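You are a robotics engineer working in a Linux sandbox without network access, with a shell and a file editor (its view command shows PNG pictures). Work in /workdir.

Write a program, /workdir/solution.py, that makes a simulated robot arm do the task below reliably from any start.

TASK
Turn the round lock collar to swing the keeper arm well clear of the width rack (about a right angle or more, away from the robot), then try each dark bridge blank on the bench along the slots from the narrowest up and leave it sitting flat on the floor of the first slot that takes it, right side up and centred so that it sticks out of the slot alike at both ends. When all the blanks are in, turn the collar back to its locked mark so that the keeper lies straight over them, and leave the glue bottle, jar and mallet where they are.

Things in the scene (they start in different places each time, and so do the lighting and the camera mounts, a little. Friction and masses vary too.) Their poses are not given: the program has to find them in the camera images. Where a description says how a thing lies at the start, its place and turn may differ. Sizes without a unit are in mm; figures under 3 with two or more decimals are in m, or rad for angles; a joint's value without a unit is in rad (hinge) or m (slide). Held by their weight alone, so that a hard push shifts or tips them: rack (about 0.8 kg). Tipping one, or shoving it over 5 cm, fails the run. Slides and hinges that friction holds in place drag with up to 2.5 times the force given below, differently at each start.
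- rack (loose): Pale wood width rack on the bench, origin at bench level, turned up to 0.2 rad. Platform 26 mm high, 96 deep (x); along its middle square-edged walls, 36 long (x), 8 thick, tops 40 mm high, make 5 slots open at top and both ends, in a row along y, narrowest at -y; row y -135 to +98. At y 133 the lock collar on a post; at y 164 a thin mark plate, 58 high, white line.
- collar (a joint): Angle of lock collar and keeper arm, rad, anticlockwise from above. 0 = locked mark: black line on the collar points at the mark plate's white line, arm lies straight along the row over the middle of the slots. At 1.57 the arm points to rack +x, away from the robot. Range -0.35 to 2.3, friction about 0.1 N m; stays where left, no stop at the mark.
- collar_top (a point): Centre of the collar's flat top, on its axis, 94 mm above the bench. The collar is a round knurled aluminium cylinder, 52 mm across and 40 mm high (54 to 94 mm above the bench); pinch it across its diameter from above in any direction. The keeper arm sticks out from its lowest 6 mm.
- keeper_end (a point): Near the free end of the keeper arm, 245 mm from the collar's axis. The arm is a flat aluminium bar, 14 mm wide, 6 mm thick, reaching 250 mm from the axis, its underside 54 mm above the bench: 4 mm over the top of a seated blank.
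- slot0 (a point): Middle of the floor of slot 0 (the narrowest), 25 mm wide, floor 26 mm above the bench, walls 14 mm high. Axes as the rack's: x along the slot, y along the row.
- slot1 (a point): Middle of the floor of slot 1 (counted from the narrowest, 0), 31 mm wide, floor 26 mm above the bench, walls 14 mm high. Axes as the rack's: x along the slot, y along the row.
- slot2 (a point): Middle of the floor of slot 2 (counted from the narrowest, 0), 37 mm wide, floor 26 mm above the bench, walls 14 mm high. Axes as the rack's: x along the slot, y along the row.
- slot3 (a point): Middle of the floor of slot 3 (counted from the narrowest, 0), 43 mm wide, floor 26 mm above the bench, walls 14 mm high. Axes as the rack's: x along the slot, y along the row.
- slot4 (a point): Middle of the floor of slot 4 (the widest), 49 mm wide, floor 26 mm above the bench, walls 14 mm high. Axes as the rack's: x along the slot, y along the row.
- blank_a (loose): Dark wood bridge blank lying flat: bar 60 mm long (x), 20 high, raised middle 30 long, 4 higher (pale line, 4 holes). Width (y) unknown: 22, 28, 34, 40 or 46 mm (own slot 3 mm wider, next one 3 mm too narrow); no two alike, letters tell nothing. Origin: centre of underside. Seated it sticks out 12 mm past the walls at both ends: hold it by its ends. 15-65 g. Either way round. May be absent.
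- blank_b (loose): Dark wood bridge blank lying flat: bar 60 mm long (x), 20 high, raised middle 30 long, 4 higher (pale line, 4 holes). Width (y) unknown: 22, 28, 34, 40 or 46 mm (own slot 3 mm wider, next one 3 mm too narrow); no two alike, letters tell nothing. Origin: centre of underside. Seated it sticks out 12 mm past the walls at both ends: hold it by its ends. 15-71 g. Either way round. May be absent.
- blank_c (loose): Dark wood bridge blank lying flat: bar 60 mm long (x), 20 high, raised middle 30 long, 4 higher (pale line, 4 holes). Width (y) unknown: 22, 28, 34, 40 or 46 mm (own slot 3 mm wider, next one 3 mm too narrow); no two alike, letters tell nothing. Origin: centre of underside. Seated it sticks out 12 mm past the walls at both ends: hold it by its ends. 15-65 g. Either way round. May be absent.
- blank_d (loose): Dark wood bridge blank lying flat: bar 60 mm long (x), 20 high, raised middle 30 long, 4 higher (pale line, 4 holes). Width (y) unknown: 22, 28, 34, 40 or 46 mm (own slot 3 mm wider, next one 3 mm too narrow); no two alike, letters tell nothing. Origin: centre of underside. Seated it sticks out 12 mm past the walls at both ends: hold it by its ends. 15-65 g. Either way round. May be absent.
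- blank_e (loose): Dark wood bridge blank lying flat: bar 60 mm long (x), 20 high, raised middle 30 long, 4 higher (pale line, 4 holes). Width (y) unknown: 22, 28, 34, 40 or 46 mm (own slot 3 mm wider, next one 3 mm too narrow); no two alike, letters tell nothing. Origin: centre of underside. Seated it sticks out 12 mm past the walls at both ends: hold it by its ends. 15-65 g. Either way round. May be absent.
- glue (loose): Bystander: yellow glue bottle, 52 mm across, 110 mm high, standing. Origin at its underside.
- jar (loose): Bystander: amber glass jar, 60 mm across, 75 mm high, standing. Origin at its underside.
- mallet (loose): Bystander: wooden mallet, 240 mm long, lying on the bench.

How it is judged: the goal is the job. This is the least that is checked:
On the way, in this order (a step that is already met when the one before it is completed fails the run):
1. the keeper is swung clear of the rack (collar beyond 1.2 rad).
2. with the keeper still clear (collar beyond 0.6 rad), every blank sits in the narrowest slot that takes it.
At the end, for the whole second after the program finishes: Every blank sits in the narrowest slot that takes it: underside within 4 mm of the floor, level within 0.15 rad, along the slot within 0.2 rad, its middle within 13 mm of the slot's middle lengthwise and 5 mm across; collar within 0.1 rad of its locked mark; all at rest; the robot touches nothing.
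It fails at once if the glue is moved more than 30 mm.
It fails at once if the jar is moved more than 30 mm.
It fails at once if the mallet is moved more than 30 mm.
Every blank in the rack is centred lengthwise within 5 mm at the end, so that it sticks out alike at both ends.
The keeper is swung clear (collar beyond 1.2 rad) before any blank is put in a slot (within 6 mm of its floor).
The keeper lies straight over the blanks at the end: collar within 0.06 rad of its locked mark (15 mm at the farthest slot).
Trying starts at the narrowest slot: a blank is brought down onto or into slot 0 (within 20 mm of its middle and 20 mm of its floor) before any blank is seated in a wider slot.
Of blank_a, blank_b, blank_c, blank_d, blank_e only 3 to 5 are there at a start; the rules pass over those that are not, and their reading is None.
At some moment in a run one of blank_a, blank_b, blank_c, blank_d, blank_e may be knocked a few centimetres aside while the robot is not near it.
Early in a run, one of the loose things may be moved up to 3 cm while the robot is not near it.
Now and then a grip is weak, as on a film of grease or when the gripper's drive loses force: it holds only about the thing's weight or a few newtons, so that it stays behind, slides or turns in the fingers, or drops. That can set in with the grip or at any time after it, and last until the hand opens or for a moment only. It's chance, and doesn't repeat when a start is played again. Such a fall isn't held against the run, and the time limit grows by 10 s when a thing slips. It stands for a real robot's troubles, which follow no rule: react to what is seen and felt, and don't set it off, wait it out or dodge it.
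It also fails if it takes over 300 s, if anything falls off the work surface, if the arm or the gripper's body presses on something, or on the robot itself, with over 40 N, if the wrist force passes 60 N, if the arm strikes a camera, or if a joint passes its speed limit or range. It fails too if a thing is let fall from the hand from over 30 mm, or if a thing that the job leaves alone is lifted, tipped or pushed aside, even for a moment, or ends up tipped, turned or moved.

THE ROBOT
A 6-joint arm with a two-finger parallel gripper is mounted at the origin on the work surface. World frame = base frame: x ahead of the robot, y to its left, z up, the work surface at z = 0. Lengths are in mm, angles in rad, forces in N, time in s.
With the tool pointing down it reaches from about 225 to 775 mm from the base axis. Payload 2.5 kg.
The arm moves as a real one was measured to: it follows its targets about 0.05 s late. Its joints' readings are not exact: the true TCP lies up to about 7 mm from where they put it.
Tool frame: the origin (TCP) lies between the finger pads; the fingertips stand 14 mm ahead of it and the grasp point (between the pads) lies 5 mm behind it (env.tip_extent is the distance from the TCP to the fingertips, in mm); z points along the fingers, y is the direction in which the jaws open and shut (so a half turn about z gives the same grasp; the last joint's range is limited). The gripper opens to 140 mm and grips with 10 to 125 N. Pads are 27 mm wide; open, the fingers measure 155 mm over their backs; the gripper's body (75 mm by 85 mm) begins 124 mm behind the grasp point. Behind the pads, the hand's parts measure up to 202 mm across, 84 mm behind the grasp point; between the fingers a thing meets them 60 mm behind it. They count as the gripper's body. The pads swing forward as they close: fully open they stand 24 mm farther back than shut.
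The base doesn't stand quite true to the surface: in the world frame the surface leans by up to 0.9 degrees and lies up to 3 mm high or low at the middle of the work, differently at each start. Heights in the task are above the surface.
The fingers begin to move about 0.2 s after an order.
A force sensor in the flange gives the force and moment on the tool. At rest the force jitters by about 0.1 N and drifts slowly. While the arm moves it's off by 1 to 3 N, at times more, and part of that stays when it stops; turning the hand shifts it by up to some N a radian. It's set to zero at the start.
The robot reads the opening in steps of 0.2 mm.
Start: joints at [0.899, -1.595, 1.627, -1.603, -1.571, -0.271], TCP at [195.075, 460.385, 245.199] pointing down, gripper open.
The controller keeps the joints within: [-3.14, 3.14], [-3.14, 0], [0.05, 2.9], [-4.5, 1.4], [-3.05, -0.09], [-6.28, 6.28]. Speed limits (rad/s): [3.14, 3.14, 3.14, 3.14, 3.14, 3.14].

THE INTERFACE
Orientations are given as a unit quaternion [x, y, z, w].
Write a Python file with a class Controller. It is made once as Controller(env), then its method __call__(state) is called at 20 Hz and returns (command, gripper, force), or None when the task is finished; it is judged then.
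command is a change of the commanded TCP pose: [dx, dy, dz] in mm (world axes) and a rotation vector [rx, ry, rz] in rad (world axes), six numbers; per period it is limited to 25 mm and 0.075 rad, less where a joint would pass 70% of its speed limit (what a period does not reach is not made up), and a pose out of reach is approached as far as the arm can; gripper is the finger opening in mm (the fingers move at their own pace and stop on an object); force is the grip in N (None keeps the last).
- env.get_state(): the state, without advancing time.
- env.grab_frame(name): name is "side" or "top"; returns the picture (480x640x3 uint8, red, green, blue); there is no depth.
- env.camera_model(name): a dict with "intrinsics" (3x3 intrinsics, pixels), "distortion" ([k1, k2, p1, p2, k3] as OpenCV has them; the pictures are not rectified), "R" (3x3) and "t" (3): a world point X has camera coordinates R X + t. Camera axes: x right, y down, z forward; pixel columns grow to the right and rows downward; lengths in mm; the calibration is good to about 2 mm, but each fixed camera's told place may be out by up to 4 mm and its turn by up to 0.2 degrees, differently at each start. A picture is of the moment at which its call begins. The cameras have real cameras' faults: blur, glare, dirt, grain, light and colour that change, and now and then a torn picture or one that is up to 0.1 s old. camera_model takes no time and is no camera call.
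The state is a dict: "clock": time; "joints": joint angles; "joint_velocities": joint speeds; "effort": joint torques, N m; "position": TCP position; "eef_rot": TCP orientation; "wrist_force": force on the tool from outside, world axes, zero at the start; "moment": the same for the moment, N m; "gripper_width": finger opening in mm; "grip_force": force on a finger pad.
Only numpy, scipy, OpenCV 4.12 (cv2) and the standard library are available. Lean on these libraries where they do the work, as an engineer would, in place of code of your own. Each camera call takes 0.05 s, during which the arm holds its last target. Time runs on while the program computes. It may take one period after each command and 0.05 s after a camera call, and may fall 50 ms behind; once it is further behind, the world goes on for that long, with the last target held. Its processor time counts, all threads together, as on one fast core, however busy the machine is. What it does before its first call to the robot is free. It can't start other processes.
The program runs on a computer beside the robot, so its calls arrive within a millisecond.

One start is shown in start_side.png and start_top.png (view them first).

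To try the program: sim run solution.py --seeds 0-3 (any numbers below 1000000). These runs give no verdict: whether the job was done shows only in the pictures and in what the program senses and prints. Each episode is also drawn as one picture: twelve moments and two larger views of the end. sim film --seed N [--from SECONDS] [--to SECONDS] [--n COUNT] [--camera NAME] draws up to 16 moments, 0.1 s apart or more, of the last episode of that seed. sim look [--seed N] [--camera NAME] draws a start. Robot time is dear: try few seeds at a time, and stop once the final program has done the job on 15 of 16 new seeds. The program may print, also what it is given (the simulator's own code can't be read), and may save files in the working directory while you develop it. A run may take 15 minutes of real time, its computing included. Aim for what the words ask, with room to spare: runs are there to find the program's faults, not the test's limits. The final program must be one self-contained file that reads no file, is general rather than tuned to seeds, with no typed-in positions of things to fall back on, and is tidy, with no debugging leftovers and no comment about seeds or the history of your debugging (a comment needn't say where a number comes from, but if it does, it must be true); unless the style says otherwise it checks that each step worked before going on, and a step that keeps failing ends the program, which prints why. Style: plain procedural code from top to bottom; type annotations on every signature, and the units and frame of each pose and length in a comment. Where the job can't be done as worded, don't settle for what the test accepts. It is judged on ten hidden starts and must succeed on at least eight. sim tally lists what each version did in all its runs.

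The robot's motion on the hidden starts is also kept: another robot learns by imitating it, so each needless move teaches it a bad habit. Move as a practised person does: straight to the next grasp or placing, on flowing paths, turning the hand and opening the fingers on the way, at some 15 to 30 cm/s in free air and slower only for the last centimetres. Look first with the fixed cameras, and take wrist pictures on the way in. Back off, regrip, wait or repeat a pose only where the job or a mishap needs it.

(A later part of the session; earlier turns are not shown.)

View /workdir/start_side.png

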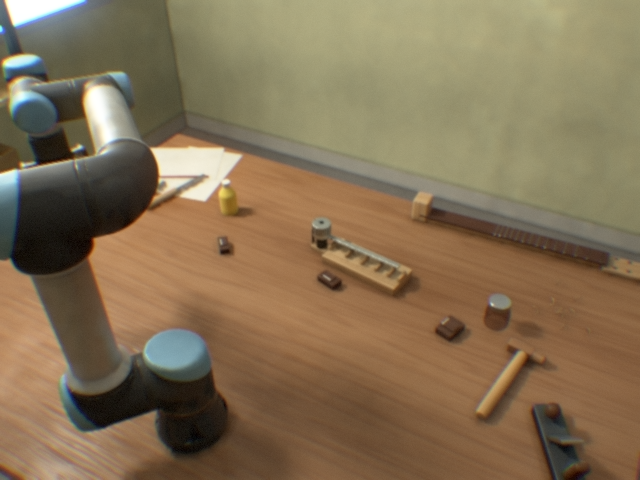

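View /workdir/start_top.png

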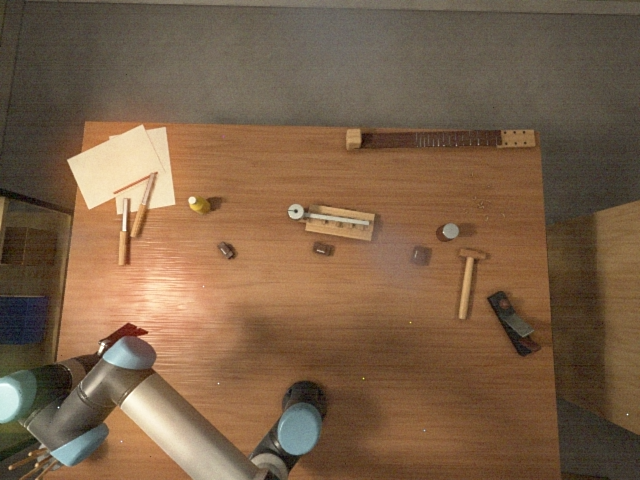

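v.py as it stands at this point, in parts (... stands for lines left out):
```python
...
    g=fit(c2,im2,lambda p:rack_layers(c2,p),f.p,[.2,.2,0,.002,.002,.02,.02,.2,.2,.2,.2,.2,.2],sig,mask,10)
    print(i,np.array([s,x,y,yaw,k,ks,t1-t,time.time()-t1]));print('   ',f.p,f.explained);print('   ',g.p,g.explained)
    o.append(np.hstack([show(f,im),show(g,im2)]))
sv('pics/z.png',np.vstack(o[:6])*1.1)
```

```bash
cd /workdir; cat > vis.py <<'E'
from __future__ import annotations
from dataclasses import dataclass, field
from typing import Any, Callable, Generator
import cv2
import numpy as np
cv2.setNumThreads(1)
Array = np.ndarray

@dataclass
class Camera:
    name: str
    K: Array
    distortion: Array
    R: Array
    t: Array
    centre: Array
    blur: float

def make_camera(name, m):
    R,t=np.array(m['R']),np.array(m['t'])
    return Camera(name,np.array(m['intrinsics']),np.array(m['distortion']),R,t,-R.T@t,{'top':.7,'side':1.4}[name])

def project(cam, points):
    c = points @ cam.R.T + cam.t
    n = c[..., :2] / c[..., 2:]
    r2 = n[...,:1]**2+n[...,1:]**2
    return n * (1 + r2*(cam.distortion[0] + cam.distortion[1]*r2)) * cam.K.diagonal()[:2] + cam.K[:2, 2]

def merge(frames):
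    f=[x*np.float32(100/x[::4,::4].mean()) for x in frames]
    if len(f)==1: return f[0]
    a,b,c=f
    return np.maximum(np.minimum(a,b),np.minimum(np.maximum(a,b),c))

def place(points, x, y, z, yaw):
    c,s=np.cos(yaw),np.sin(yaw)
    return points@np.array([[c,s,0],[-s,c,0],[0,0,1.]])+(x,y,z)

def box(x0,x1,y0,y1,z0,z1):
    return np.array([(x,y,z) for z in {z0,z1} for y in {y0,y1} for x in {x0,x1}],float)
RING=np.array([(np.cos(a),np.sin(a),0) for a in np.arange(16)*np.pi/8])*1.013
def drum(y,r,z0,z1):
    return np.vstack([RING*r+(0,y,z) for z in {z0,z1}])
def shadow(points,z,sx,sy):
    return points+(points[:,2:]-z)*(sx,sy,-1)

def paint(cam,layers,grid,origin):
    """grid: 3,h,w"""
    _,h,w=grid.shape
    shares=np.zeros((2+max(k for _,k in layers),h,w),np.float32)
    free=shares[-1]; free+=1
    allp=(project(cam,np.vstack([p for p,_ in layers]))-origin).astype(np.float32)
    end=len(allp); pad=int(2.5*cam.blur)+1
    for pts,k in reversed(layers):
        hull=cv2.convexHull(allp[end-len(pts):end])[:,0]; end-=len(pts)
        u,v,du,dv=cv2.boundingRect(hull)
        part=np.s_[max(v-pad,0):max(v+dv+pad,0),max(u-pad,0):max(u+du+pad,0)]
        rest=free[part]
        if len(hull)<3 or rest.size==0: continue
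        edge=np.concatenate([hull[1:],hull[:1]])-hull
        edge/=np.hypot(edge[:,:1],edge[:,1:])*cam.blur+1e-9
        lines=np.empty((len(hull),3),np.float32)
        lines[:,0]=-edge[:,1];lines[:,1]=edge[:,0];lines[:,2]=edge[:,1]*hull[:,0]-edge[:,0]*hull[:,1]
        d=(lines@grid[:,part[0],part[1]].reshape(3,-1)).min(0).reshape(rest.shape)
        c=(.5+.5*np.tanh(d))*rest
        shares[k][part]+=c; rest-=c
    return shares.reshape(len(shares),-1)

def window(cam,points,margin):
    mask=np.zeros((480,640),np.uint8)
    hull=cv2.convexHull(np.round(project(cam,points)).astype(np.int32))
    cv2.fillConvexPoly(mask,hull,1); cv2.polylines(mask,[hull],True,1,2*margin)
    return mask

@dataclass
class Fit:
    p:Array; colours:Array; cost:float; explained:float; model:Array; mask:Array

def fit(cam,image,model,p0,sigma,mask,rounds,ties=()):
    u0,v0,w,h=cv2.boundingRect(mask)
    v,u=np.mgrid[:h,:w]
    grid=np.array([u,v,np.ones_like(u)],np.float32)
    keep=np.flatnonzero(mask[v0:v0+h,u0:u0+w])
    slope=(grid[:2].reshape(2,-1)[:,keep]-np.float32([[w/2],[h/2]]))/20
    seen=image[v0:v0+h,u0:u0+w].reshape(-1,3)[keep]
    def design(q):
        s=paint(cam,model(cam,q),grid,(u0,v0))[:,keep]
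        return np.vstack([s,s[-1]*slope])
    p=np.array(p0,float); sigma=np.array(sigma,float); free=np.flatnonzero(sigma); steps=sigma/50
    weight=np.ones(len(keep),np.float32)
    for it in range(rounds+1):
        A=design(p)
        T=np.eye(len(A))*1e-3
        for a,b,r,w_ in ties:
            row=np.zeros(len(A));row[a]=1;row[b]=-r;T+=w_*np.outer(row,row)
        solve=np.linalg.inv((A*weight)@A.T+T).astype(np.float32)@(A*weight)
        colours=solve@seen
        res=seen-A.T@colours
        e2=(res**2).sum(1); noise=np.median(e2)+1
        if it==rounds: break
        weight=1/(1+e2/(9*noise)); root=np.sqrt(weight)[:,None]
        J=[]
        for k in free:
            q=p.copy();q[k]+=steps[k]
            d=(design(q)-A).T@colours/steps[k]
            J.append(((d-A.T@(solve@d))*root).ravel())
        J=np.array(J); pr=3*noise/sigma[free]**2
        dp=np.linalg.solve(J@J.T+np.diag(pr),J@(res*root).ravel()+pr*(np.array(p0)-p)[free])
        p[free]+=np.clip(1.3*dp,-sigma[free]/2,sigma[free]/2)
    return Fit(p,colours,e2.mean(),1-e2.mean()/seen.var(0).sum(),A.T@colours,mask)

def sample(cam,im,pts):
    return cv2.remap(im,project(cam,pts).astype(np.float32),None,cv2.INTER_LINEAR,borderMode=cv2.BORDER_REPLICATE)

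def plan_view(cam,image,z,step,area):
    x0,x1,y0,y1=area
    xs,ys=np.arange(x0,x1,step),np.arange(y0,y1,step)
    return sample(cam,image,np.stack(np.broadcast_arrays(xs[None],ys[:,None],z),-1))

def blank_layers(cam,p):
    x,y,z,yaw,w,line,sx,sy=p[:8]
    h=w/2
    at=lambda pts: place(pts,x,y,z,yaw)
    body=at(box(-30,30,-h,h,0,20))
    eye=place(cam.centre-(x,y,z),0,0,0,-yaw)
    ex=np.copysign(30,eye[0])
    return [(shadow(body,z,sx,sy),0),(body,1),(at(box(ex,ex,-h,h,0,20)),2),(at(box(-30,30,-h,h,20,20)),3),
            (at(box(-15,15,-h,h,20,24)),1),(at(box(-15,15,-h,h,24,24)),3),(at(box(-13,13,line-2,line+2,24,24)),4)]
BT=[(1,3,.6,10),(2,3,.6,10),(0,5,.65,5)]
AREA=(250,830,-540,540)
WALLS=[-135,-102,-63,-18,33,90]
def rack_layers(cam,p):
    x,y,z,yaw,keeper,sx,sy,y0,y1,hx=p
    at=lambda pts: place(pts,x,y,z,yaw)
    body=at(box(-hx,hx,y0,y1,0,26))
    L=[(shadow(body,z,sx,sy),0),(at(box(-28,28,98,168,0,10)),10),(body,1),(at(box(-hx,-hx,y0,y1,0,26)),2),(at(box(-hx,hx,y0,y1,26,26)),3),(at(box(-18,18,-135,98,26,26)),12)]
    for w in WALLS[::-1]:
        L+=[(at(box(-18,18,w,w+8,26,40)),4),(at(box(-18,18,w,w+8,40,40)),5)]
    L+=[(at(drum(133,15,10,54)),6),(at(drum(133,26,54,94)),7),(at(place(box(-7,7,-250,-26,54,60),0,133,0,keeper)),8),(at(drum(133,26,94,94)),9),(at(drum(133,6,94,94)),11)]
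    return L
RT=[(1,3,.65,300),(2,3,.65,100),(4,3,.6,300),(5,3,1,300),(0,13,.65,50),(6,3,.2,5),(7,9,.55,10)]

def stencil(outlines,half,step):
    n=int(half/step)
    t=np.zeros((2*n+1,2*n+1),np.float32)
    for pts,val in outlines:
        cv2.fillConvexPoly(t,cv2.convexHull(np.round((pts[:,:2]/step+n)*16).astype(np.int32)),val,shift=4)
    return t

def peaks(score,radius,floor,count):
    top=(score==cv2.dilate(score,np.ones((2*radius+1,)*2)))&(score>floor)
    return np.argwhere(top)[np.argsort(-score[top])][:count,::-1]

def greyness(c): return np.log((c[...,2]+5)/(c[...,0]+5))

def spot_keeper(cam,im,x,y,z):
    angles=np.arange(-.8,2.7,.015)
    r=np.arange(60,245,6.)
    pts=np.stack(np.broadcast_arrays(x+np.outer(np.sin(angles),r),y-np.outer(np.cos(angles),r),z+60),-1)
    side=np.stack([np.cos(angles),np.sin(angles),0*angles],-1)[:,None]*14
    a,b,c=(greyness(sample(cam,im,pts+k*side)) for k in(-1,0,1))
    s=np.percentile(b-np.maximum(a,c),35,axis=1)+.3*(b-np.maximum(a,c)).mean(1)
    return angles[s.argmax()],s.max()

def spot_rack(cam,im):
    step=3
    v=plan_view(cam,im,94,step,AREA)
    g=np.log(v[...,2]+5)
    score=cv2.GaussianBlur(g,(0,0),4)-cv2.GaussianBlur(g,(0,0),9)
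    t=stencil([(drum(0,26,0,0),1),(drum(0,5,0,0),0)],39,step)
    score=cv2.matchTemplate(g,t,cv2.TM_CCOEFF_NORMED)
    spots=(peaks(score,8,.3,6)+len(t)//2)*step+AREA[::2]
    found=[(*spot_keeper(cam,im,x,y,0),x,y) for x,y in spots]
    k,s,x,y=max(found,key=lambda f:f[1])
    yaws=np.arange(-.4,.4,.01)
    rim=np.array([(sx*hx,yy,26.) for hx in (42,54) for sx in(-1,1) for yy in range(-260,-40,8)])
    c=np.log(sample(cam,im,np.array([place(rim,x,y,0,a) for a in yaws]))[...,1]+5).reshape(len(yaws),2,-1)
    e=np.clip(c[:,0]-c[:,1],-.2,.2).mean(1); yaw=yaws[e.argmax()]
    return s,x+133*np.sin(yaw),y-133*np.cos(yaw),yaw,k-yaw,sorted(f[1] for f in found)[-2:][0],e.max()

def spot_blanks(cam,im,z):
    step=2.5
    g=plan_view(cam,im,z+15,step,AREA)[...,0]
    bg=cv2.medianBlur(np.clip(g,0,255).astype(np.uint8),61)+np.float32(1)
    dark=np.clip(1-cv2.morphologyEx(g,cv2.MORPH_OPEN,np.ones((4,4)),anchor=(-1,-1))/bg,0,1)
    dark=np.pad(np.clip(1-cv2.morphologyEx(g,cv2.MORPH_OPEN,np.ones((3,3)))/bg,0,1),24)
    blob=cv2.GaussianBlur(dark,(0,0),4)
    out=[]
    for i,j in peaks(blob,12,.12,14):
        patch=dark[j-24:j+25,i-24:i+25]**2
        best=(-1,)
        for yaw,w,t in ST:
            _,s,_,(a,b)=cv2.minMaxLoc(cv2.matchTemplate(patch,t,cv2.TM_CCOEFF_NORMED))
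            if s>best[0]: best=(s,AREA[0]+step*(i-48+a+18),AREA[2]+step*(j-48+b+18),yaw,w,blob[j,i])
        out.append(best)
    return out
ST=[(yaw,w,stencil([(place(box(-30,30,-w/2,w/2,0,0),0,0,0,yaw),1)],45,2.5)) for w in (26,42) for yaw in np.arange(12)*np.pi/12]
E
cat > v.py <<'E'
from u import load,sv
from vis import *
import time
np.set_printoptions(precision=3,suppress=True,linewidth=200)
def show(f,im,size=(130,75),z=3.5):
    m=im.copy();m[f.mask>0]=f.model
    v,u=np.nonzero(f.mask);c=(float(int(u.mean()))+.5*(size[0]%2==0),float(int(v.mean()))+.5*(size[1]%2==0))
    return np.hstack([cv2.resize(cv2.getRectSubPix(x,size,c),None,fx=z,fy=z,interpolation=cv2.INTER_CUBIC) for x in(im,m)])
o=[];ob=[]
for i in range(12):
    d=load(i);cam=make_camera('top',d['top_m']);im=merge(d['top'][:3])
    t=time.time();s,x,y,yaw,k,s2,e=spot_rack(cam,im);t1=time.time()
    p=[x,y,0,yaw,k,0,0,-135,98,48]
    sig=[10,10,0,.1,.1,1,1,5,5,5]
    mask=window(cam,np.vstack([l for l,_ in rack_layers(cam,p)]),5)
    f=fit(cam,im,rack_layers,p,sig,mask,6,RT)
    c2=make_camera('side',d['side_m']);im2=merge(d['side'][:3])
    mask=window(c2,np.vstack([l for l,_ in rack_layers(c2,f.p)]),5)
    g=fit(c2,im2,rack_layers,f.p,sig,mask,8,[(a,b,r,w/10) for a,b,r,w in RT])
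    print(i,np.array([s,s2,e,x,y,yaw,k,t1-t,time.time()-t1]));print('   ',f.p,f.explained);print('   ',g.p,g.explained)
    o.append(np.hstack([show(f,im),show(g,im2)]))
    t=time.time();C=spot_blanks(cam,im,0);print(time.time()-t)
    for s,x,y,yaw,w,b in C:
        if s<.55: continue
        ls=np.arange(-16,17,1.)
        prof=sample(cam,im,place(np.array([[(a,l,24.) for a in range(-12,13,3)] for l in ls]),x,y,0,yaw))[...,2].mean(1)
        l=ls[4+(prof[4:-4]-np.maximum(prof[:-8],prof[8:])).argmax()]
        p=[x,y,0,yaw,w,l,f.p[5],f.p[6]]
        mask=window(cam,place(box(-30,30,-23,23,0,24),x,y,0,yaw),5)
        t=time.time()
        h=fit(cam,im,blank_layers,p,[8,8,0,.3,10,8,.6,.6],mask,10,BT)
        t=time.time()-t
        q=h.p.copy();q[:2]+=g.p[:2]-f.p[:2]
        mask=window(c2,place(box(-30,30,-23,23,0,24),*q[:4]),6)
        h2=fit(c2,im2,blank_layers,q,[8,8,0,.3,10,8,.6,.6],mask,10,[(0,5,.65,5)])
        c=h.colours
        print('      ',np.array([s,b]),h.p[[0,1,3,4,5,6,7]],'%.2f dark %.2f line %.2f'%(h.explained,c[3,0]/c[5,0],(c[4,2]-c[3,2])/c[5,0]),(h2.p-h.p)[[0,1,3]],h2.p[4:6],'%.2f'%h2.explained)
        ob.append(np.hstack([show(h,im,(33,33),3.5),show(h2,im2,(33,33),3.5)]))
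sv('pics/z.png',np.vstack(o[:6])*1.1)
ob+=[ob[0]*0]*4
sv('pics/zb.png',np.vstack([np.hstack(ob[i:i+4]) for i in range(0,len(ob)-4,4)])*1.2)
E
export OMP_NUM_THREADS=1 OPENBLAS_NUM_THREADS=1; python3 v.py
```

View /workdir/pics/zb.png

```text
0 [  0.52    0.04    0.2   679.975 -96.794  -0.22   -0.04    0.078   0.629]
    [ 682.04   -97.891    0.      -0.2     -0.053    0.362   -0.69  -135.012   96.734   49.051] 0.7770732
    [ 672.9   -100.141    0.      -0.203   -0.051    0.153   -0.989 -135.786   99.801   50.851] 0.78988636
0.14953398704528809
       [0.881 0.416] [ 478.002 -363.895    2.697   40.671   11.201    0.135   -1.254] 0.83 dark 0.61 line 0.90 [-12.279  -3.79   -0.031] [31.795  8.252] 0.92
       [0.793 0.394] [497.36  203.167   2.514  19.678   1.93    0.047  -0.973] 0.90 dark 0.65 line 0.73 [-8.441 -2.989 -0.007] [13.927 -1.744] 0.96
       [0.821 0.391] [455.374 -90.695   2.315  41.768  13.208   0.001  -1.126] 0.85 dark 0.65 line 0.87 [-12.382  -1.384   0.07 ] [36.549  9.796] 0.96
       [0.803 0.375] [ 564.666 -134.246    2.019   25.14     5.995   -0.055   -1.141] 0.84 dark 0.64 line 0.95 [-12.549  -1.959   0.035] [17.952  2.865] 0.94
       [0.812 0.311] [731.382 350.133   1.875  40.459   9.743   0.651  -0.973] 0.67 dark 0.75 line -0.02 [-23.126   2.951   0.07 ] [16.046  8.536] 0.77
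       [0.774 0.286] [437.001  53.769   0.159  46.025  -1.249  -0.154  -0.501] 0.58 dark 0.77 line 0.03 [-7.01   1.753 -0.112] [ 26.946 -11.787] 0.84
       [0.729 0.281] [ 649.198 -246.081    2.964   23.559   -7.472    1.989   -1.384] 0.54 dark 0.71 line -0.09 [-9.706  3.828  0.157] [24.845  4.692] 0.74
       [0.716 0.259] [ 534.215 -465.632    0.359   13.661    6.658    0.746   -0.763] 0.44 dark 0.70 line -0.00 [-9.5   -3.445  0.034] [21.244  8.451] 0.64
       [0.694 0.24 ] [ 660.207 -389.692    0.616   23.418  -10.189    1.263   -1.818] 0.70 dark 0.73 line 1.11 [-1.529 -5.402 -0.231] [ 31.438 -15.457] 0.87
       [0.558 0.199] [754.573 -80.46    1.406  18.05   -8.071  -0.322  -1.268] 0.58 dark 0.86 line 0.06 [-13.547   4.106   0.146] [19.122 -1.025] 0.55
       [0.597 0.19 ] [ 400.197 -517.476    0.397   16.057    3.514    2.535   -0.272] 0.48 dark 0.77 line -0.06 [-16.507  -4.799  -0.052] [26.691  7.389] 0.65
       [0.85 0.15] [ 680.546 -500.568    1.877   44.626    5.272    0.249   -0.863] 0.08 dark 0.90 line -0.03 [-18.955  -5.719   0.088] [20.3   8.07] 0.80
1 [  0.457   0.209   0.196 638.118  64.393   0.19    0.15    0.057   0.781]
    [ 635.056   64.025    0.       0.175    0.187    0.349   -0.006 -134.939   95.714   47.933] 0.7685024
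    [ 631.375   50.863    0.       0.175    0.202   -0.663   -0.181 -133.072   94.036   48.839] 0.90883434
0.19939947128295898
       [0.754 0.454] [490.825 374.79    3.124  48.88   12.377   0.476  -0.235] 0.65 dark 0.61 line -0.03 [  0.52  -11.977   0.003] [47.998 14.39 ] 0.72
       [0.852 0.444] [475.427  -4.402   2.138  39.81  -10.28    0.667   0.131] 0.81 dark 0.60 line 0.87 [-10.053 -15.243   0.034] [ 22.84  -21.958] 0.94
       [0.847 0.441] [ 527.423 -160.189    1.542   44.491   -9.121    0.779   -0.005] 0.61 dark 0.64 line 0.12 [-16.066 -15.404   0.046] [ 20.921 -20.428] 0.91
       [0.834 0.419] [ 505.661 -332.432    2.518   39.169   -3.396    0.943    0.064] 0.53 dark 0.63 line 0.02 [-13.353 -16.973  -0.13 ] [ 21.824 -14.056] 0.86
       [0.767 0.412] [442.394 113.867   1.596  56.717   0.424   0.589  -0.193] 0.75 dark 0.65 line 0.59 [-12.999 -16.676  -0.108] [ 32.536 -12.478] 0.76
       [0.717 0.394] [570.522  47.72    1.739  30.236  -9.836   0.709  -2.318] 0.87 dark 0.53 line -0.13 [-4.255  1.57  -0.091] [27.487 -8.011] 0.87
       [0.808 0.386] [650.772 406.657   0.002  37.944   7.445   1.349  -0.121] 0.69 dark 0.69 line 0.01 [-21.365 -18.519  -0.09 ] [31.025 15.571] 0.75
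       [0.642 0.383] [569.517 185.392   2.94   39.468   3.88   -0.534  -0.144] 0.53 dark 0.73 line -0.09 [ 20.252 -20.131   0.122] [42.476 -3.781] 0.36
       [0.772 0.374] [586.582 -39.168   1.746  28.376  12.877   0.548  -1.227] 0.69 dark 0.52 line 0.11 [-3.574 -0.779 -0.077] [27.403 16.748] 0.83
       [0.757 0.342] [ 618.346 -350.939    0.743   21.353  -10.321    1.205    0.476] 0.60 dark 0.65 line 1.10 [ -4.199 -23.231   0.093] [ 29.447 -21.172] 0.46
       [0.627 0.324] [ 532.023 -524.555    2.574   10.616   -5.094    0.339    0.395] 0.30 dark 0.92 line -0.16 [-25.824 -12.635   0.239] [ -1.048 -20.753] 0.66
       [0.619 0.324] [ 506.769 -452.315    0.873   16.31    -2.169    1.017    0.674] 0.32 dark 0.72 line -0.15 [-11.387 -14.936  -0.193] [ 19.383 -12.582] 0.47
       [0.637 0.23 ] [ 544.338 -407.235    0.459   38.721    4.333    0.439    0.594] 0.56 dark 0.80 line -0.03 [-13.317 -14.245   0.09 ] [36.308  5.063] 0.32
       [0.662 0.166] [ 813.662 -172.845    1.473   -1.185   -0.689    0.309   -0.187] 0.53 dark 1.47 line -0.42 [  7.474 -15.929  -0.267] [  1.6   -11.533] 0.73
2 [  0.492   0.027   0.2   652.189  85.149  -0.18    0.04    0.049   0.69 ]
    [ 654.946   83.659    0.      -0.166    0.029   -0.102    0.343 -135.465   97.219   47.917] 0.74113935
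    [ 658.712   90.881    0.      -0.171    0.021   -0.116   -1.018 -136.496   99.491   51.162] 0.82582164
0.19580769538879395
       [0.846 0.419] [504.373 164.508   0.401  27.254  15.007   0.021   0.792] 0.81 dark 0.60 line 0.74 [-0.31   8.705 -0.008] [28.191 12.604] 0.83
       [0.832 0.405] [ 433.318 -309.941    2.557   50.512   12.494    0.132    0.888] 0.56 dark 0.67 line -0.13 [-3.814  6.127 -0.169] [30.938 14.63 ] 0.83
       [0.821 0.399] [ 552.738 -122.831    0.51    42.826    3.81     0.497    1.091] 0.46 dark 0.66 line 0.05 [ 2.296 14.38   0.238] [36.608 -0.779] 0.67
       [0.788 0.385] [446.993 -45.747   2.289  54.191   7.034   0.064   0.788] 0.65 dark 0.67 line 0.46 [-0.206  9.714  0.17 ] [37.508  7.859] 0.86
       [0.854 0.373] [431.014 227.47    1.231  27.416   7.858  -0.249   0.735] 0.71 dark 0.65 line 0.57 [-0.044 11.871  0.088] [21.063  3.28 ] 0.87
       [0.77  0.372] [716.678 300.24    1.568  34.115   9.897  -0.6     1.62 ] 0.55 dark 0.72 line -0.06 [ 5.364 -6.649  0.007] [28.937 12.308] 0.53
       [0.752 0.333] [635.512 -68.787   2.969  28.49    7.512   0.926  -0.003] 0.61 dark 0.66 line 0.06 [-4.573  8.537  0.046] [32.255  4.024] 0.70
       [0.626 0.305] [682.148 169.275   1.521  30.715   5.674  -0.442   0.506] 0.31 dark 0.73 line 0.52 [  0.58  -12.187  -0.015] [27.947  3.468] 0.75
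       [0.71  0.283] [ 594.058 -375.365    0.705   18.29    -8.354    0.019    0.318] 0.48 dark 0.72 line 1.06 [14.588 -5.163  0.071] [28.952  0.635] 0.73
       [0.823 0.231] [ 592.986 -492.082    1.505   25.851    4.853   -0.712    0.424] 0.54 dark 0.87 line -0.07 [ 0.834 -0.474 -0.093] [11.652  4.067] 0.89
3 [  0.515   0.172   0.2   561.66   80.027   0.02    0.125   0.057   0.78 ]
    [ 563.194   81.36     0.       0.037    0.112   -0.185    0.085 -134.826   96.595   47.864] 0.7716927
    [ 559.472   78.193    0.       0.04     0.097    0.022   -0.615 -133.497   92.876   51.676] 0.7957481
0.18491148948669434
       [0.688 0.363] [553.566 161.858   1.664  17.147   1.044  -0.172   0.885] 0.48 dark 0.63 line -0.21 [-6.403 -7.133  0.005] [22.892  0.828] 0.67
       [0.744 0.348] [636.897 310.294   1.514  31.703   6.012  -0.539   2.037] 0.67 dark 0.78 line -0.11 [16.545  1.567 -0.556] [19.19  16.161] 0.57
       [0.773 0.332] [467.082 238.697   1.374  24.732  -4.255  -0.826   0.127] 0.49 dark 0.77 line -0.01 [-8.286 -1.337  0.083] [12.967 -8.387] 0.80
       [0.655 0.329] [386.172 291.07    0.199  24.075   5.972  -0.112  -0.617] 0.45 dark 0.79 line 0.11 [-4.398 15.413  0.249] [15.077 -3.02 ] 0.57
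       [0.784 0.297] [ 453.612 -365.222    0.197   52.777   -0.629   -0.649    0.355] 0.75 dark 0.73 line 0.85 [-5.667 -1.157  0.035] [39.814 -0.722] 0.80
       [0.755 0.296] [576.849 -73.011   0.045  30.964 -12.053  -1.407   0.094] 0.69 dark 0.67 line 0.03 [-8.643 -1.339 -0.053] [ 35.43  -17.317] 0.70
       [0.788 0.294] [ 534.222 -264.476    1.736   26.895   -6.626   -0.639   -0.233] 0.71 dark 0.70 line 0.82 [-7.726 -1.471  0.067] [ 22.1   -10.513] 0.96
       [0.803 0.289] [456.535  76.785   1.156  23.108   0.824  -0.462   0.107] 0.60 dark 0.71 line 0.74 [-7.023  5.875 -0.111] [18.149 -5.543] 0.71
       [0.595 0.241] [ 556.382 -490.779    0.647   17.522   -8.458   -1.006    0.575] 0.80 dark 0.78 line 0.17 [4.71  6.94  0.051] [  9.772 -13.469] 0.74
       [0.694 0.237] [ 639.898 -382.927    0.903   13.808   -0.272   -0.604   -0.135] 0.41 dark 0.82 line -0.09 [ 16.815 -10.293  -0.162] [37.915 15.   ] 0.81
       [0.805 0.156] [ 656.304 -493.092    1.483   38.76     4.435   -1.077    0.229] 0.24 dark 0.91 line -0.05 [-13.276  -9.164   0.008] [17.1   5.33] 0.73
4 [  0.572   0.007   0.184 647.882  -4.607  -0.19    0.155   0.055   0.736]
    [ 649.312   -4.26     0.      -0.173    0.15     0.345    0.216 -134.663   97.11    47.742] 0.66203725
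    [ 651.433   -2.132    0.      -0.157    0.125   -0.169   -0.853 -132.342   98.141   52.345] 0.69677603
0.17278718948364258
       [0.885 0.401] [500.438   9.776   1.576  34.138   9.839   0.513   0.686] 0.70 dark 0.64 line 0.60 [-1.576  6.041 -0.026] [30.217  7.463] 0.88
       [0.778 0.38 ] [555.128 261.975   1.041  30.571  -4.022   1.121   0.968] 0.68 dark 0.68 line 0.61 [ 1.033 11.979 -0.099] [27.092 -6.826] 0.88
       [0.841 0.35 ] [ 459.979 -213.545    1.16    37.547   -9.405    0.245    0.422] 0.66 dark 0.68 line 0.70 [-0.483  5.456 -0.024] [ 28.332 -12.776] 0.86
       [0.746 0.35 ] [442.985 109.537   1.166  51.207   3.751   0.686   0.195] 0.54 dark 0.70 line 0.12 [-3.591  2.781  0.123] [51.89 -2.67] 0.74
       [0.808 0.33 ] [ 405.442 -150.029    0.044   37.196    9.421    0.264    0.949] 0.72 dark 0.70 line 0.50 [-0.437  2.799  0.046] [30.471 10.281] 0.76
       [0.728 0.3  ] [599.55  343.788   1.362  40.362  13.815  -0.165   1.516] 0.57 dark 0.84 line -0.12 [ -9.698 -11.001   0.142] [30.222  8.562] 0.66
       [0.726 0.273] [ 620.749 -155.641    2.942   26.537   20.115    1.216    0.076] 0.50 dark 0.77 line -0.06 [-10.735   7.245   0.008] [32.743 16.137] 0.66
       [0.625 0.266] [662.545  74.078   1.564  14.042   9.395   0.889  -0.439] 0.43 dark 0.66 line 0.11 [ 6.99  12.911  0.152] [47.339 20.104] 0.61
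       [0.709 0.242] [ 637.129 -358.458    0.885   21.148   -9.811    2.241    1.352] 0.55 dark 0.73 line 1.15 [16.434 -5.387 -0.317] [ 47.237 -12.46 ] 0.85
       [0.577 0.158] [654.069 -53.199   1.558  24.746  11.076   1.09    0.256] 0.50 dark 0.78 line 0.29 [ 8.212 15.336  0.021] [16.118 22.306] 0.38
       [0.796 0.134] [ 645.145 -467.435    1.435   45.402   -5.83    -0.388    0.204] 0.04 dark 0.92 line -0.03 [-6.542 -8.906  0.095] [ 29.822 -15.417] 0.77
5 [  0.452   0.246   0.2   694.399  -6.196  -0.11   -0.045   0.054   0.679]
    [ 695.641   -7.024    0.      -0.096   -0.045   -0.446    0.44  -133.431   95.482   47.811] 0.6900091
    [ 692.875   -5.846    0.      -0.112    0.012   -0.33     0.881 -139.763   84.267   46.205] 0.84272224
0.16864871978759766
       [0.811 0.479] [417.295 312.202   2.919  42.491 -10.813  -0.4     0.197] 0.70 dark 0.63 line 0.07 [-2.951  2.118 -0.012] [33.556 -9.433] 0.86
       [0.809 0.418] [522.27  -71.783   1.994  39.77   -7.03   -0.196   0.481] 0.79 dark 0.61 line 0.84 [-6.823 -3.479 -0.03 ] [ 34.136 -14.366] 0.89
       [0.616 0.415] [689.911 111.915   1.698  26.283   0.203   0.274   1.253] 0.52 dark 0.66 line -0.09 [13.907  9.018 -0.519] [45.488  7.714] 0.56
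       [0.796 0.413] [467.577  31.256   0.41   38.79    0.97   -0.637   0.567] 0.57 dark 0.67 line 0.09 [ 2.031 -0.331  0.038] [31.35   1.718] 0.84
       [0.814 0.382] [ 464.306 -135.709    0.332   39.146   -4.432   -0.787   -0.191] 0.78 dark 0.67 line 1.01 [ 3.808  6.033 -0.013] [29.078 -9.175] 0.66
       [0.591 0.378] [ 656.377 -156.036    2.938   29.091   19.019   -0.294    0.185] 0.37 dark 0.65 line -0.04 [11.487  0.976  0.183] [35.085 26.029] 0.65
       [0.623 0.359] [643.986  44.797   1.497  11.604  -0.417  -0.795   0.099] 0.35 dark 0.68 line -0.08 [0.667 0.981 0.098] [10.093 -1.341] 0.51
       [0.834 0.356] [ 345.907 -310.459    0.672   25.786    6.095   -0.436    0.541] 0.76 dark 0.63 line 0.94 [0.847 0.176 0.046] [23.527  5.835] 0.92
       [0.805 0.354] [584.84  387.731   0.611  42.676  10.54   -1.087  -0.682] 0.69 dark 0.72 line -0.09 [18.779 19.023  0.076] [41.057 22.698] 0.87
       [0.58  0.309] [631.008 -94.641   1.555   9.28   13.568   0.558   2.274] 0.58 dark 0.58 line 0.30 [ 1.259 -5.778  0.015] [ 6.486 15.17 ] 0.69
       [0.744 0.283] [ 638.528 -344.981    0.786   16.816    0.914   -1.027   -0.267] 0.42 dark 0.71 line -0.07 [ 19.261 -10.426  -0.514] [52.296 15.197] 0.91
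       [0.865 0.257] [ 602.169 -427.941    1.071   37.713    4.371   -1.049    0.285] 0.61 dark 0.78 line -0.06 [-12.623 -11.078   0.153] [22.683  8.327] 0.76
6 [  0.504   0.025   0.2   586.681 -30.894  -0.04    0.17    0.058   0.793]
    [ 584.772  -31.611    0.      -0.057    0.184    0.8     -0.779 -135.96    96.584   47.969] 0.76488286
    [ 590.725  -29.638    0.      -0.057    0.194    1.206   -1.169 -133.806  109.072   51.766] 0.714717
0.1644589900970459
       [0.797 0.437] [663.876 401.535   2.429  39.673   7.934   1.087  -0.384] 0.74 dark 0.63 line 0.01 [-4.006  3.076 -0.096] [12.804  9.746] 0.82
       [0.853 0.415] [404.734 131.597  -0.031  33.206   3.825   0.595  -0.327] 0.80 dark 0.60 line 0.53 [ 2.75   4.774 -0.097] [23.285  6.105] 0.87
       [0.851 0.414] [450.547 -64.811   0.309  43.929   1.064   1.424  -0.17 ] 0.67 dark 0.65 line 0.03 [ 4.359 11.833 -0.096] [21.021 -7.643] 0.85
       [0.848 0.413] [ 398.247 -340.334    1.557   37.383    1.296    0.36    -1.074] 0.65 dark 0.64 line 0.02 [0.584 6.449 0.008] [27.257 -2.435] 0.80
       [0.757 0.302] [653.1    18.861   1.506  21.715  -8.519   1.57   -1.525] 0.62 dark 0.68 line 0.04 [-2.011 -1.751  0.079] [ 14.048 -16.377] 0.31
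       [0.553 0.297] [639.249  63.082   2.243  25.07   15.388   0.546  -1.07 ] 0.53 dark 0.78 line 0.51 [ 9.608 -5.517 -0.262] [30.709  7.722] 0.15
       [0.732 0.263] [ 568.536 -182.6     -0.03    21.094   -9.211    2.459   -0.646] 0.72 dark 0.71 line 0.10 [10.827  5.445  0.102] [30.238 -3.307] 0.74
       [0.574 0.249] [ 487.38  -431.257    0.987   22.707    7.982   -0.669   -1.095] 0.45 dark 0.77 line -0.09 [26.117 15.245  0.041] [24.577 22.269] 0.49
       [0.616 0.217] [ 429.585 -515.85     0.975   18.326    7.179    1.178   -2.253] 0.52 dark 0.69 line -0.10 [3.511 9.087 0.118] [27.318  2.319] 0.52
       [0.648 0.211] [ 646.796 -105.166    1.632   16.986   -8.738    0.729   -1.618] 0.48 dark 0.80 line 0.11 [ 1.732 -4.069  0.066] [ 11.771 -16.035] 0.45
       [0.68  0.198] [ 670.701 -365.54     0.553   22.866  -10.176    1.16    -1.863] 0.74 dark 0.84 line 0.98 [ 9.345  3.837 -0.174] [ 17.731 -18.007] 0.79
7 [  0.549   0.031   0.2   672.078  -0.044  -0.12    0.04    0.053   0.68 ]
    [ 674.187    0.308    0.      -0.111    0.036   -0.024    0.329 -134.768   97.645   48.153] 0.675061
    [ 676.608    6.85     0.      -0.119    0.017    0.117   -0.974 -133.806  100.093   51.015] 0.74497616
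0.15079021453857422
       [0.812 0.453] [500.72  154.287  -0.129  23.789   1.51    0.255   1.364] 0.64 dark 0.63 line -0.27 [-7.448 10.487 -0.121] [23.348 -8.085] 0.86
       [0.805 0.38 ] [524.862 -46.599   1.017  43.217  -4.967   0.179   0.834] 0.65 dark 0.67 line 0.86 [-0.688 15.779 -0.004] [ 34.433 -11.843] 0.85
       [0.803 0.376] [693.457 272.782   1.785  37.877  -9.83   -1.075   2.364] 0.68 dark 0.68 line 0.01 [ 2.211  4.339 -0.126] [18.652 -9.406] 0.78
       [0.722 0.371] [405.067 207.841   1.677  31.243   1.64    0.129   1.058] 0.56 dark 0.73 line 0.06 [-2.622  9.974  0.031] [20.358  0.908] 0.85
       [0.744 0.339] [ 653.656 -150.154    3.022   28.454   11.926   -0.024    0.325] 0.53 dark 0.66 line 0.07 [ 9.532  3.957 -0.153] [35.729 15.763] 0.76
       [0.827 0.332] [ 401.829 -261.106    2.19    30.597   -2.921    0.269    0.757] 0.67 dark 0.69 line 0.80 [-4.192  7.364 -0.034] [16.723 -4.57 ] 0.86
       [0.616 0.293] [ 576.486 -489.116    2.743   13.303   -4.9      0.266    0.426] 0.26 dark 0.83 line -0.05 [ 2.434 -3.418 -0.214] [ 18.811 -16.538] 0.51
       [0.686 0.227] [ 658.043 -375.803    0.782   21.802   -9.453   -0.834   -0.27 ] 0.49 dark 0.76 line 0.89 [13.668 -5.22  -0.361] [52.577 -9.375] 0.85
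       [0.885 0.194] [ 681.272 -480.106    1.635   38.55     1.719   -0.507    1.332] 0.45 dark 0.85 line -0.03 [-11.562  -4.142   0.046] [ 20.736 -11.325] 0.83
8 [  0.583   0.038   0.2   588.954 -66.462   0.09   -0.125   0.055   0.741]
    [ 592.181  -65.947    0.       0.112   -0.146   -0.159   -0.673 -135.116   96.419   47.81 ] 0.77326393
    [ 586.113  -72.353    0.       0.112   -0.128    0.043   -1.084 -132.681   96.988   48.99 ] 0.82083315
0.16232633590698242
       [0.82  0.421] [489.08   97.653   2.007  37.733   7.526   0.029  -0.966] 0.70 dark 0.64 line 0.06 [-9.556 -8.371  0.041] [27.32  14.361] 0.88
       [0.857 0.398] [425.109 -22.16   -0.052  39.212   1.399   0.178  -0.677] 0.85 dark 0.63 line 0.76 [-5.471 -0.625 -0.045] [20.663 -3.077] 0.94
       [0.777 0.376] [ 455.38  -155.043    0.221   44.256  -11.756    0.059   -1.234] 0.87 dark 0.65 line 0.67 [-5.406 -3.113  0.003] [ 39.471 -13.382] 0.92
       [0.846 0.37 ] [ 410.853 -255.796    0.231   35.523   -7.287    0.099   -1.17 ] 0.82 dark 0.63 line 0.96 [-3.679 -4.248  0.008] [29.323 -7.187] 0.91
       [0.802 0.331] [ 599.555 -221.448    0.064   24.631  -10.469   -0.009   -1.328] 0.62 dark 0.65 line 0.07 [-5.846 -3.485  0.029] [ 27.212 -13.426] 0.56
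       [0.752 0.313] [685.616 311.813   1.831  41.71   12.17    0.289  -0.913] 0.59 dark 0.77 line -0.07 [-22.138  -0.76    0.198] [23.763  9.481] 0.79
       [0.668 0.216] [ 592.201 -370.051    0.726   22.695  -10.96    -1.925   -2.728] 0.53 dark 0.75 line 1.40 [ -0.532 -17.926  -0.099] [ 42.666 -24.446] 0.72
       [0.569 0.2  ] [ 451.921 -518.892    0.704   20.545   -8.556   -1.653   -1.078] 0.30 dark 0.73 line 0.08 [18.935  8.168  0.063] [21.797 -6.832] 0.78
       [0.58  0.171] [ 536.959 -138.727    1.699   25.642   -6.892    0.32    -1.459] 0.77 dark 0.81 line -0.19 [-8.327  6.819 -0.031] [23.979 -5.787] 0.65
       [0.886 0.169] [ 620.294 -481.829    1.644   36.952   10.803   -0.332   -0.616] 0.27 dark 0.90 line -0.05 [-11.369 -13.476   0.044] [24.758  4.127] 0.79
9 [  0.329   0.14    0.2   691.922  50.956   0.12    0.055   0.035   0.522]
    [ 689.134   48.762    0.       0.108    0.083   -0.397    0.138 -134.902   93.161   47.63 ] 0.74120736
    [ 678.315   49.92     0.       0.156    0.04    -1.457    0.255 -129.635   80.522   27.63 ] 0.7804891
0.1440601348876953
       [0.847 0.424] [ 365.49  -382.563    1.43    37.787  -12.885   -0.683   -1.044] 0.86 dark 0.61 line 0.77 [-11.201   3.702   0.026] [ 35.538 -15.869] 0.95
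       [0.636 0.421] [661.037 157.206   1.995  28.119  -3.851  -0.145   1.231] 0.59 dark 0.67 line -0.09 [-12.463  15.782  -0.65 ] [ 48.345 -20.124] 0.59
       [0.84  0.419] [610.352 334.047   1.141  43.019  12.108  -0.308  -1.197] 0.72 dark 0.66 line 0.01 [-12.698  19.662  -0.077] [32.759 20.39 ] 0.78
       [0.842 0.417] [ 492.062 -113.507    0.087   39.826   -4.17    -0.328    0.351] 0.59 dark 0.63 line -0.11 [-8.761  7.18   0.059] [30.407 -9.741] 0.78
       [0.819 0.415] [511.155  72.485   2.194  48.118  -0.861  -0.389   0.112] 0.77 dark 0.64 line 0.74 [-12.248   9.52    0.067] [22.784  3.383] 0.97
       [0.694 0.327] [625.963  92.51    1.554  20.145  -1.948  -0.494  -1.01 ] 0.50 dark 0.70 line -0.15 [-13.219   0.74    0.086] [ 13.505 -13.82 ] 0.69
       [0.73  0.326] [ 708.679 -100.605    0.158   19.766    3.599   -1.478   -0.035] 0.55 dark 0.69 line -0.03 [-24.656   1.995   0.058] [28.909  3.803] 0.73
       [0.583 0.303] [640.513  -5.821   1.622   7.817  -7.881  -0.351   1.077] 0.64 dark 0.50 line 0.45 [-14.941  -8.615   0.181] [  7.137 -20.406] 0.67
       [0.737 0.298] [ 669.708 -406.089    0.914   17.748    7.2     -0.88    -0.481] 0.46 dark 0.74 line -0.11 [ 1.598 -5.344 -0.311] [44.201 14.502] 0.80
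       [0.554 0.255] [ 646.68  -506.786    0.611   44.541   -8.476   -0.712   -0.359] 0.47 dark 0.79 line -0.05 [-13.279   0.747   0.025] [45.303 -7.717] 0.61
       [0.563 0.21 ] [702.874 -38.937   1.625  24.614  13.928  -0.459   1.419] 0.49 dark 0.74 line 0.15 [-20.606  -1.859  -0.01 ] [22.009  4.611] 0.72
10 [   0.583    0.015    0.2    677.499 -107.083   -0.17     0.03     0.05     0.728]
    [ 681.193 -105.626    0.      -0.147    0.009    0.387    0.154 -134.781   98.093   48.504] 0.6885232
    [ 679.286  -99.958    0.      -0.147    0.004   -0.02    -0.762 -134.902   99.092   51.502] 0.8160247
0.14704656600952148
       [0.701 0.481] [376.561 372.309   1.74   51.428  -4.994   0.652   0.512] 0.67 dark 0.64 line 0.11 [ 2.094 10.51   0.109] [48.696 -4.507] 0.84
       [0.847 0.438] [546.182  71.062   0.704  42.492   2.578   0.615   0.015] 0.65 dark 0.61 line 0.09 [-1.126 15.537 -0.05 ] [25.631  9.823] 0.94
       [0.853 0.421] [ 507.034 -283.527    0.672   46.397   -0.051    0.163    0.644] 0.62 dark 0.66 line -0.02 [-1.613  9.8    0.077] [36.066 -4.524] 0.75
       [0.803 0.41 ] [728.933 365.878   1.801  36.015 -11.395  -0.512   0.949] 0.69 dark 0.70 line -0.02 [ 2.2   10.389 -0.067] [14.458 -8.069] 0.80
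       [0.758 0.286] [ 646.485 -256.903    2.972   25.128   11.243    1.233   -0.023] 0.64 dark 0.70 line 0.08 [-4.55   3.519 -0.076] [36.798 12.53 ] 0.66
       [0.724 0.282] [ 614.2   -383.763    0.489   21.508   -9.477    0.984    0.074] 0.52 dark 0.73 line 1.05 [ 0.173  2.025 -0.085] [ 24.516 -10.636] 0.84
       [0.606 0.24 ] [ 535.288 -499.823    0.298   17.61    -7.19     0.383   -0.152] 0.41 dark 0.73 line 0.15 [-17.755  -0.857  -0.033] [ 24.031 -10.314] 0.78
       [0.609 0.215] [ 482.581 -516.52     0.339   18.73     4.576    1.891    0.636] 0.35 dark 0.73 line -0.08 [-20.415   0.113  -0.005] [26.791  7.925] 0.87
       [0.782 0.211] [ 619.459 -492.639    1.474   39.099   12.44     0.908    0.246] 0.44 dark 0.87 line -0.03 [-16.182  13.252   0.143] [27.994 12.094] 0.49
       [0.558 0.13 ] [ 621.601 -101.77     1.438   17.185   -5.099    0.412    1.175] 0.65 dark 0.82 line -0.15 [-9.903 -8.837  0.001] [ 27.8   -20.624] 0.78
11 [   0.365    0.009    0.2    559.577 -118.349   -0.2     -0.105    0.048    0.772]
    [ 560.482 -117.741    0.      -0.189   -0.106   -0.377    0.587 -135.251   96.852   48.506] 0.62984574
    [ 564.988 -117.088    0.      -0.188   -0.101   -0.236   -0.934 -130.671   96.517   49.502] 0.84455436
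0.17613554000854492
       [0.857 0.357] [400.761 177.105   0.066  27.937  -5.309   0.309   1.075] 0.76 dark 0.69 line -0.11 [ 3.73  -0.646  0.024] [23.244 -4.795] 0.82
       [0.847 0.344] [417.891 -40.185   2.668  26.771  18.651   0.412   0.784] 0.63 dark 0.69 line -0.05 [-6.553  0.362 -0.034] [23.797  2.872] 0.92
       [0.858 0.303] [567.946 380.802   1.299  42.237  -3.62    0.062   1.631] 0.60 dark 0.74 line -0.03 [-0.628 -3.835 -0.052] [16.629  5.947] 0.84
       [0.847 0.292] [411.087 351.425  -0.05   17.532  14.997  -0.123   1.621] 0.76 dark 0.72 line 0.40 [-5.053 -0.158  0.02 ] [ 9.965 18.434] 0.83
       [0.627 0.292] [577.152 -42.14    1.342  39.514   3.621  -0.27    0.611] 0.41 dark 0.73 line 0.27 [ -0.92  -13.147   0.069] [23.411  3.762] 0.73
       [0.824 0.29 ] [ 414.611 -367.111    1.424   37.636   12.5     -0.392    0.764] 0.52 dark 0.74 line 0.14 [2.083 8.349 0.014] [30.361  8.012] 0.81
       [0.779 0.273] [ 424.122 -190.222    2.816   48.659   -1.336   -0.175    0.631] 0.72 dark 0.78 line 0.50 [-6.782 -3.137 -0.136] [ 48.395 -11.149] 0.80
       [0.751 0.265] [ 545.646 -273.592    3.021   28.259   -5.225    0.278    0.591] 0.65 dark 0.80 line -0.05 [-11.151  -0.341   0.028] [35.206 -4.358] 0.80
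       [0.733 0.229] [ 651.696 -396.202    0.87    15.54     3.005   -0.611    0.02 ] 0.44 dark 0.81 line -0.10 [21.293 -6.122 -0.323] [44.741 12.947] 0.80
       [0.747 0.22 ] [ 322.153 -504.485    2.965   18.396    8.022   -0.028    1.251] 0.61 dark 0.82 line 0.01 [25.5   -7.071 -0.135] [34.415 11.973] 0.76
       [0.663 0.184] [ 467.457 -529.416   -0.171   17.78     4.917   -0.182    1.197] 0.76 dark 0.81 line -0.05 [ 7.004 -6.488 -0.052] [35.03   6.731] 0.77
       [0.816 0.153] [ 646.782 -501.029    1.562   39.009   13.256   -0.761    0.88 ] 0.11 dark 0.89 line -0.06 [-0.794 -6.357 -0.105] [25.225 16.799] 0.94
       [0.642 0.121] [ 606.506 -212.246    1.391   16.624   -7.82    -0.977    0.319] 0.66 dark 0.85 line 0.06 [ 2.281  1.237 -0.003] [ 9.601 -7.311] 0.53
```

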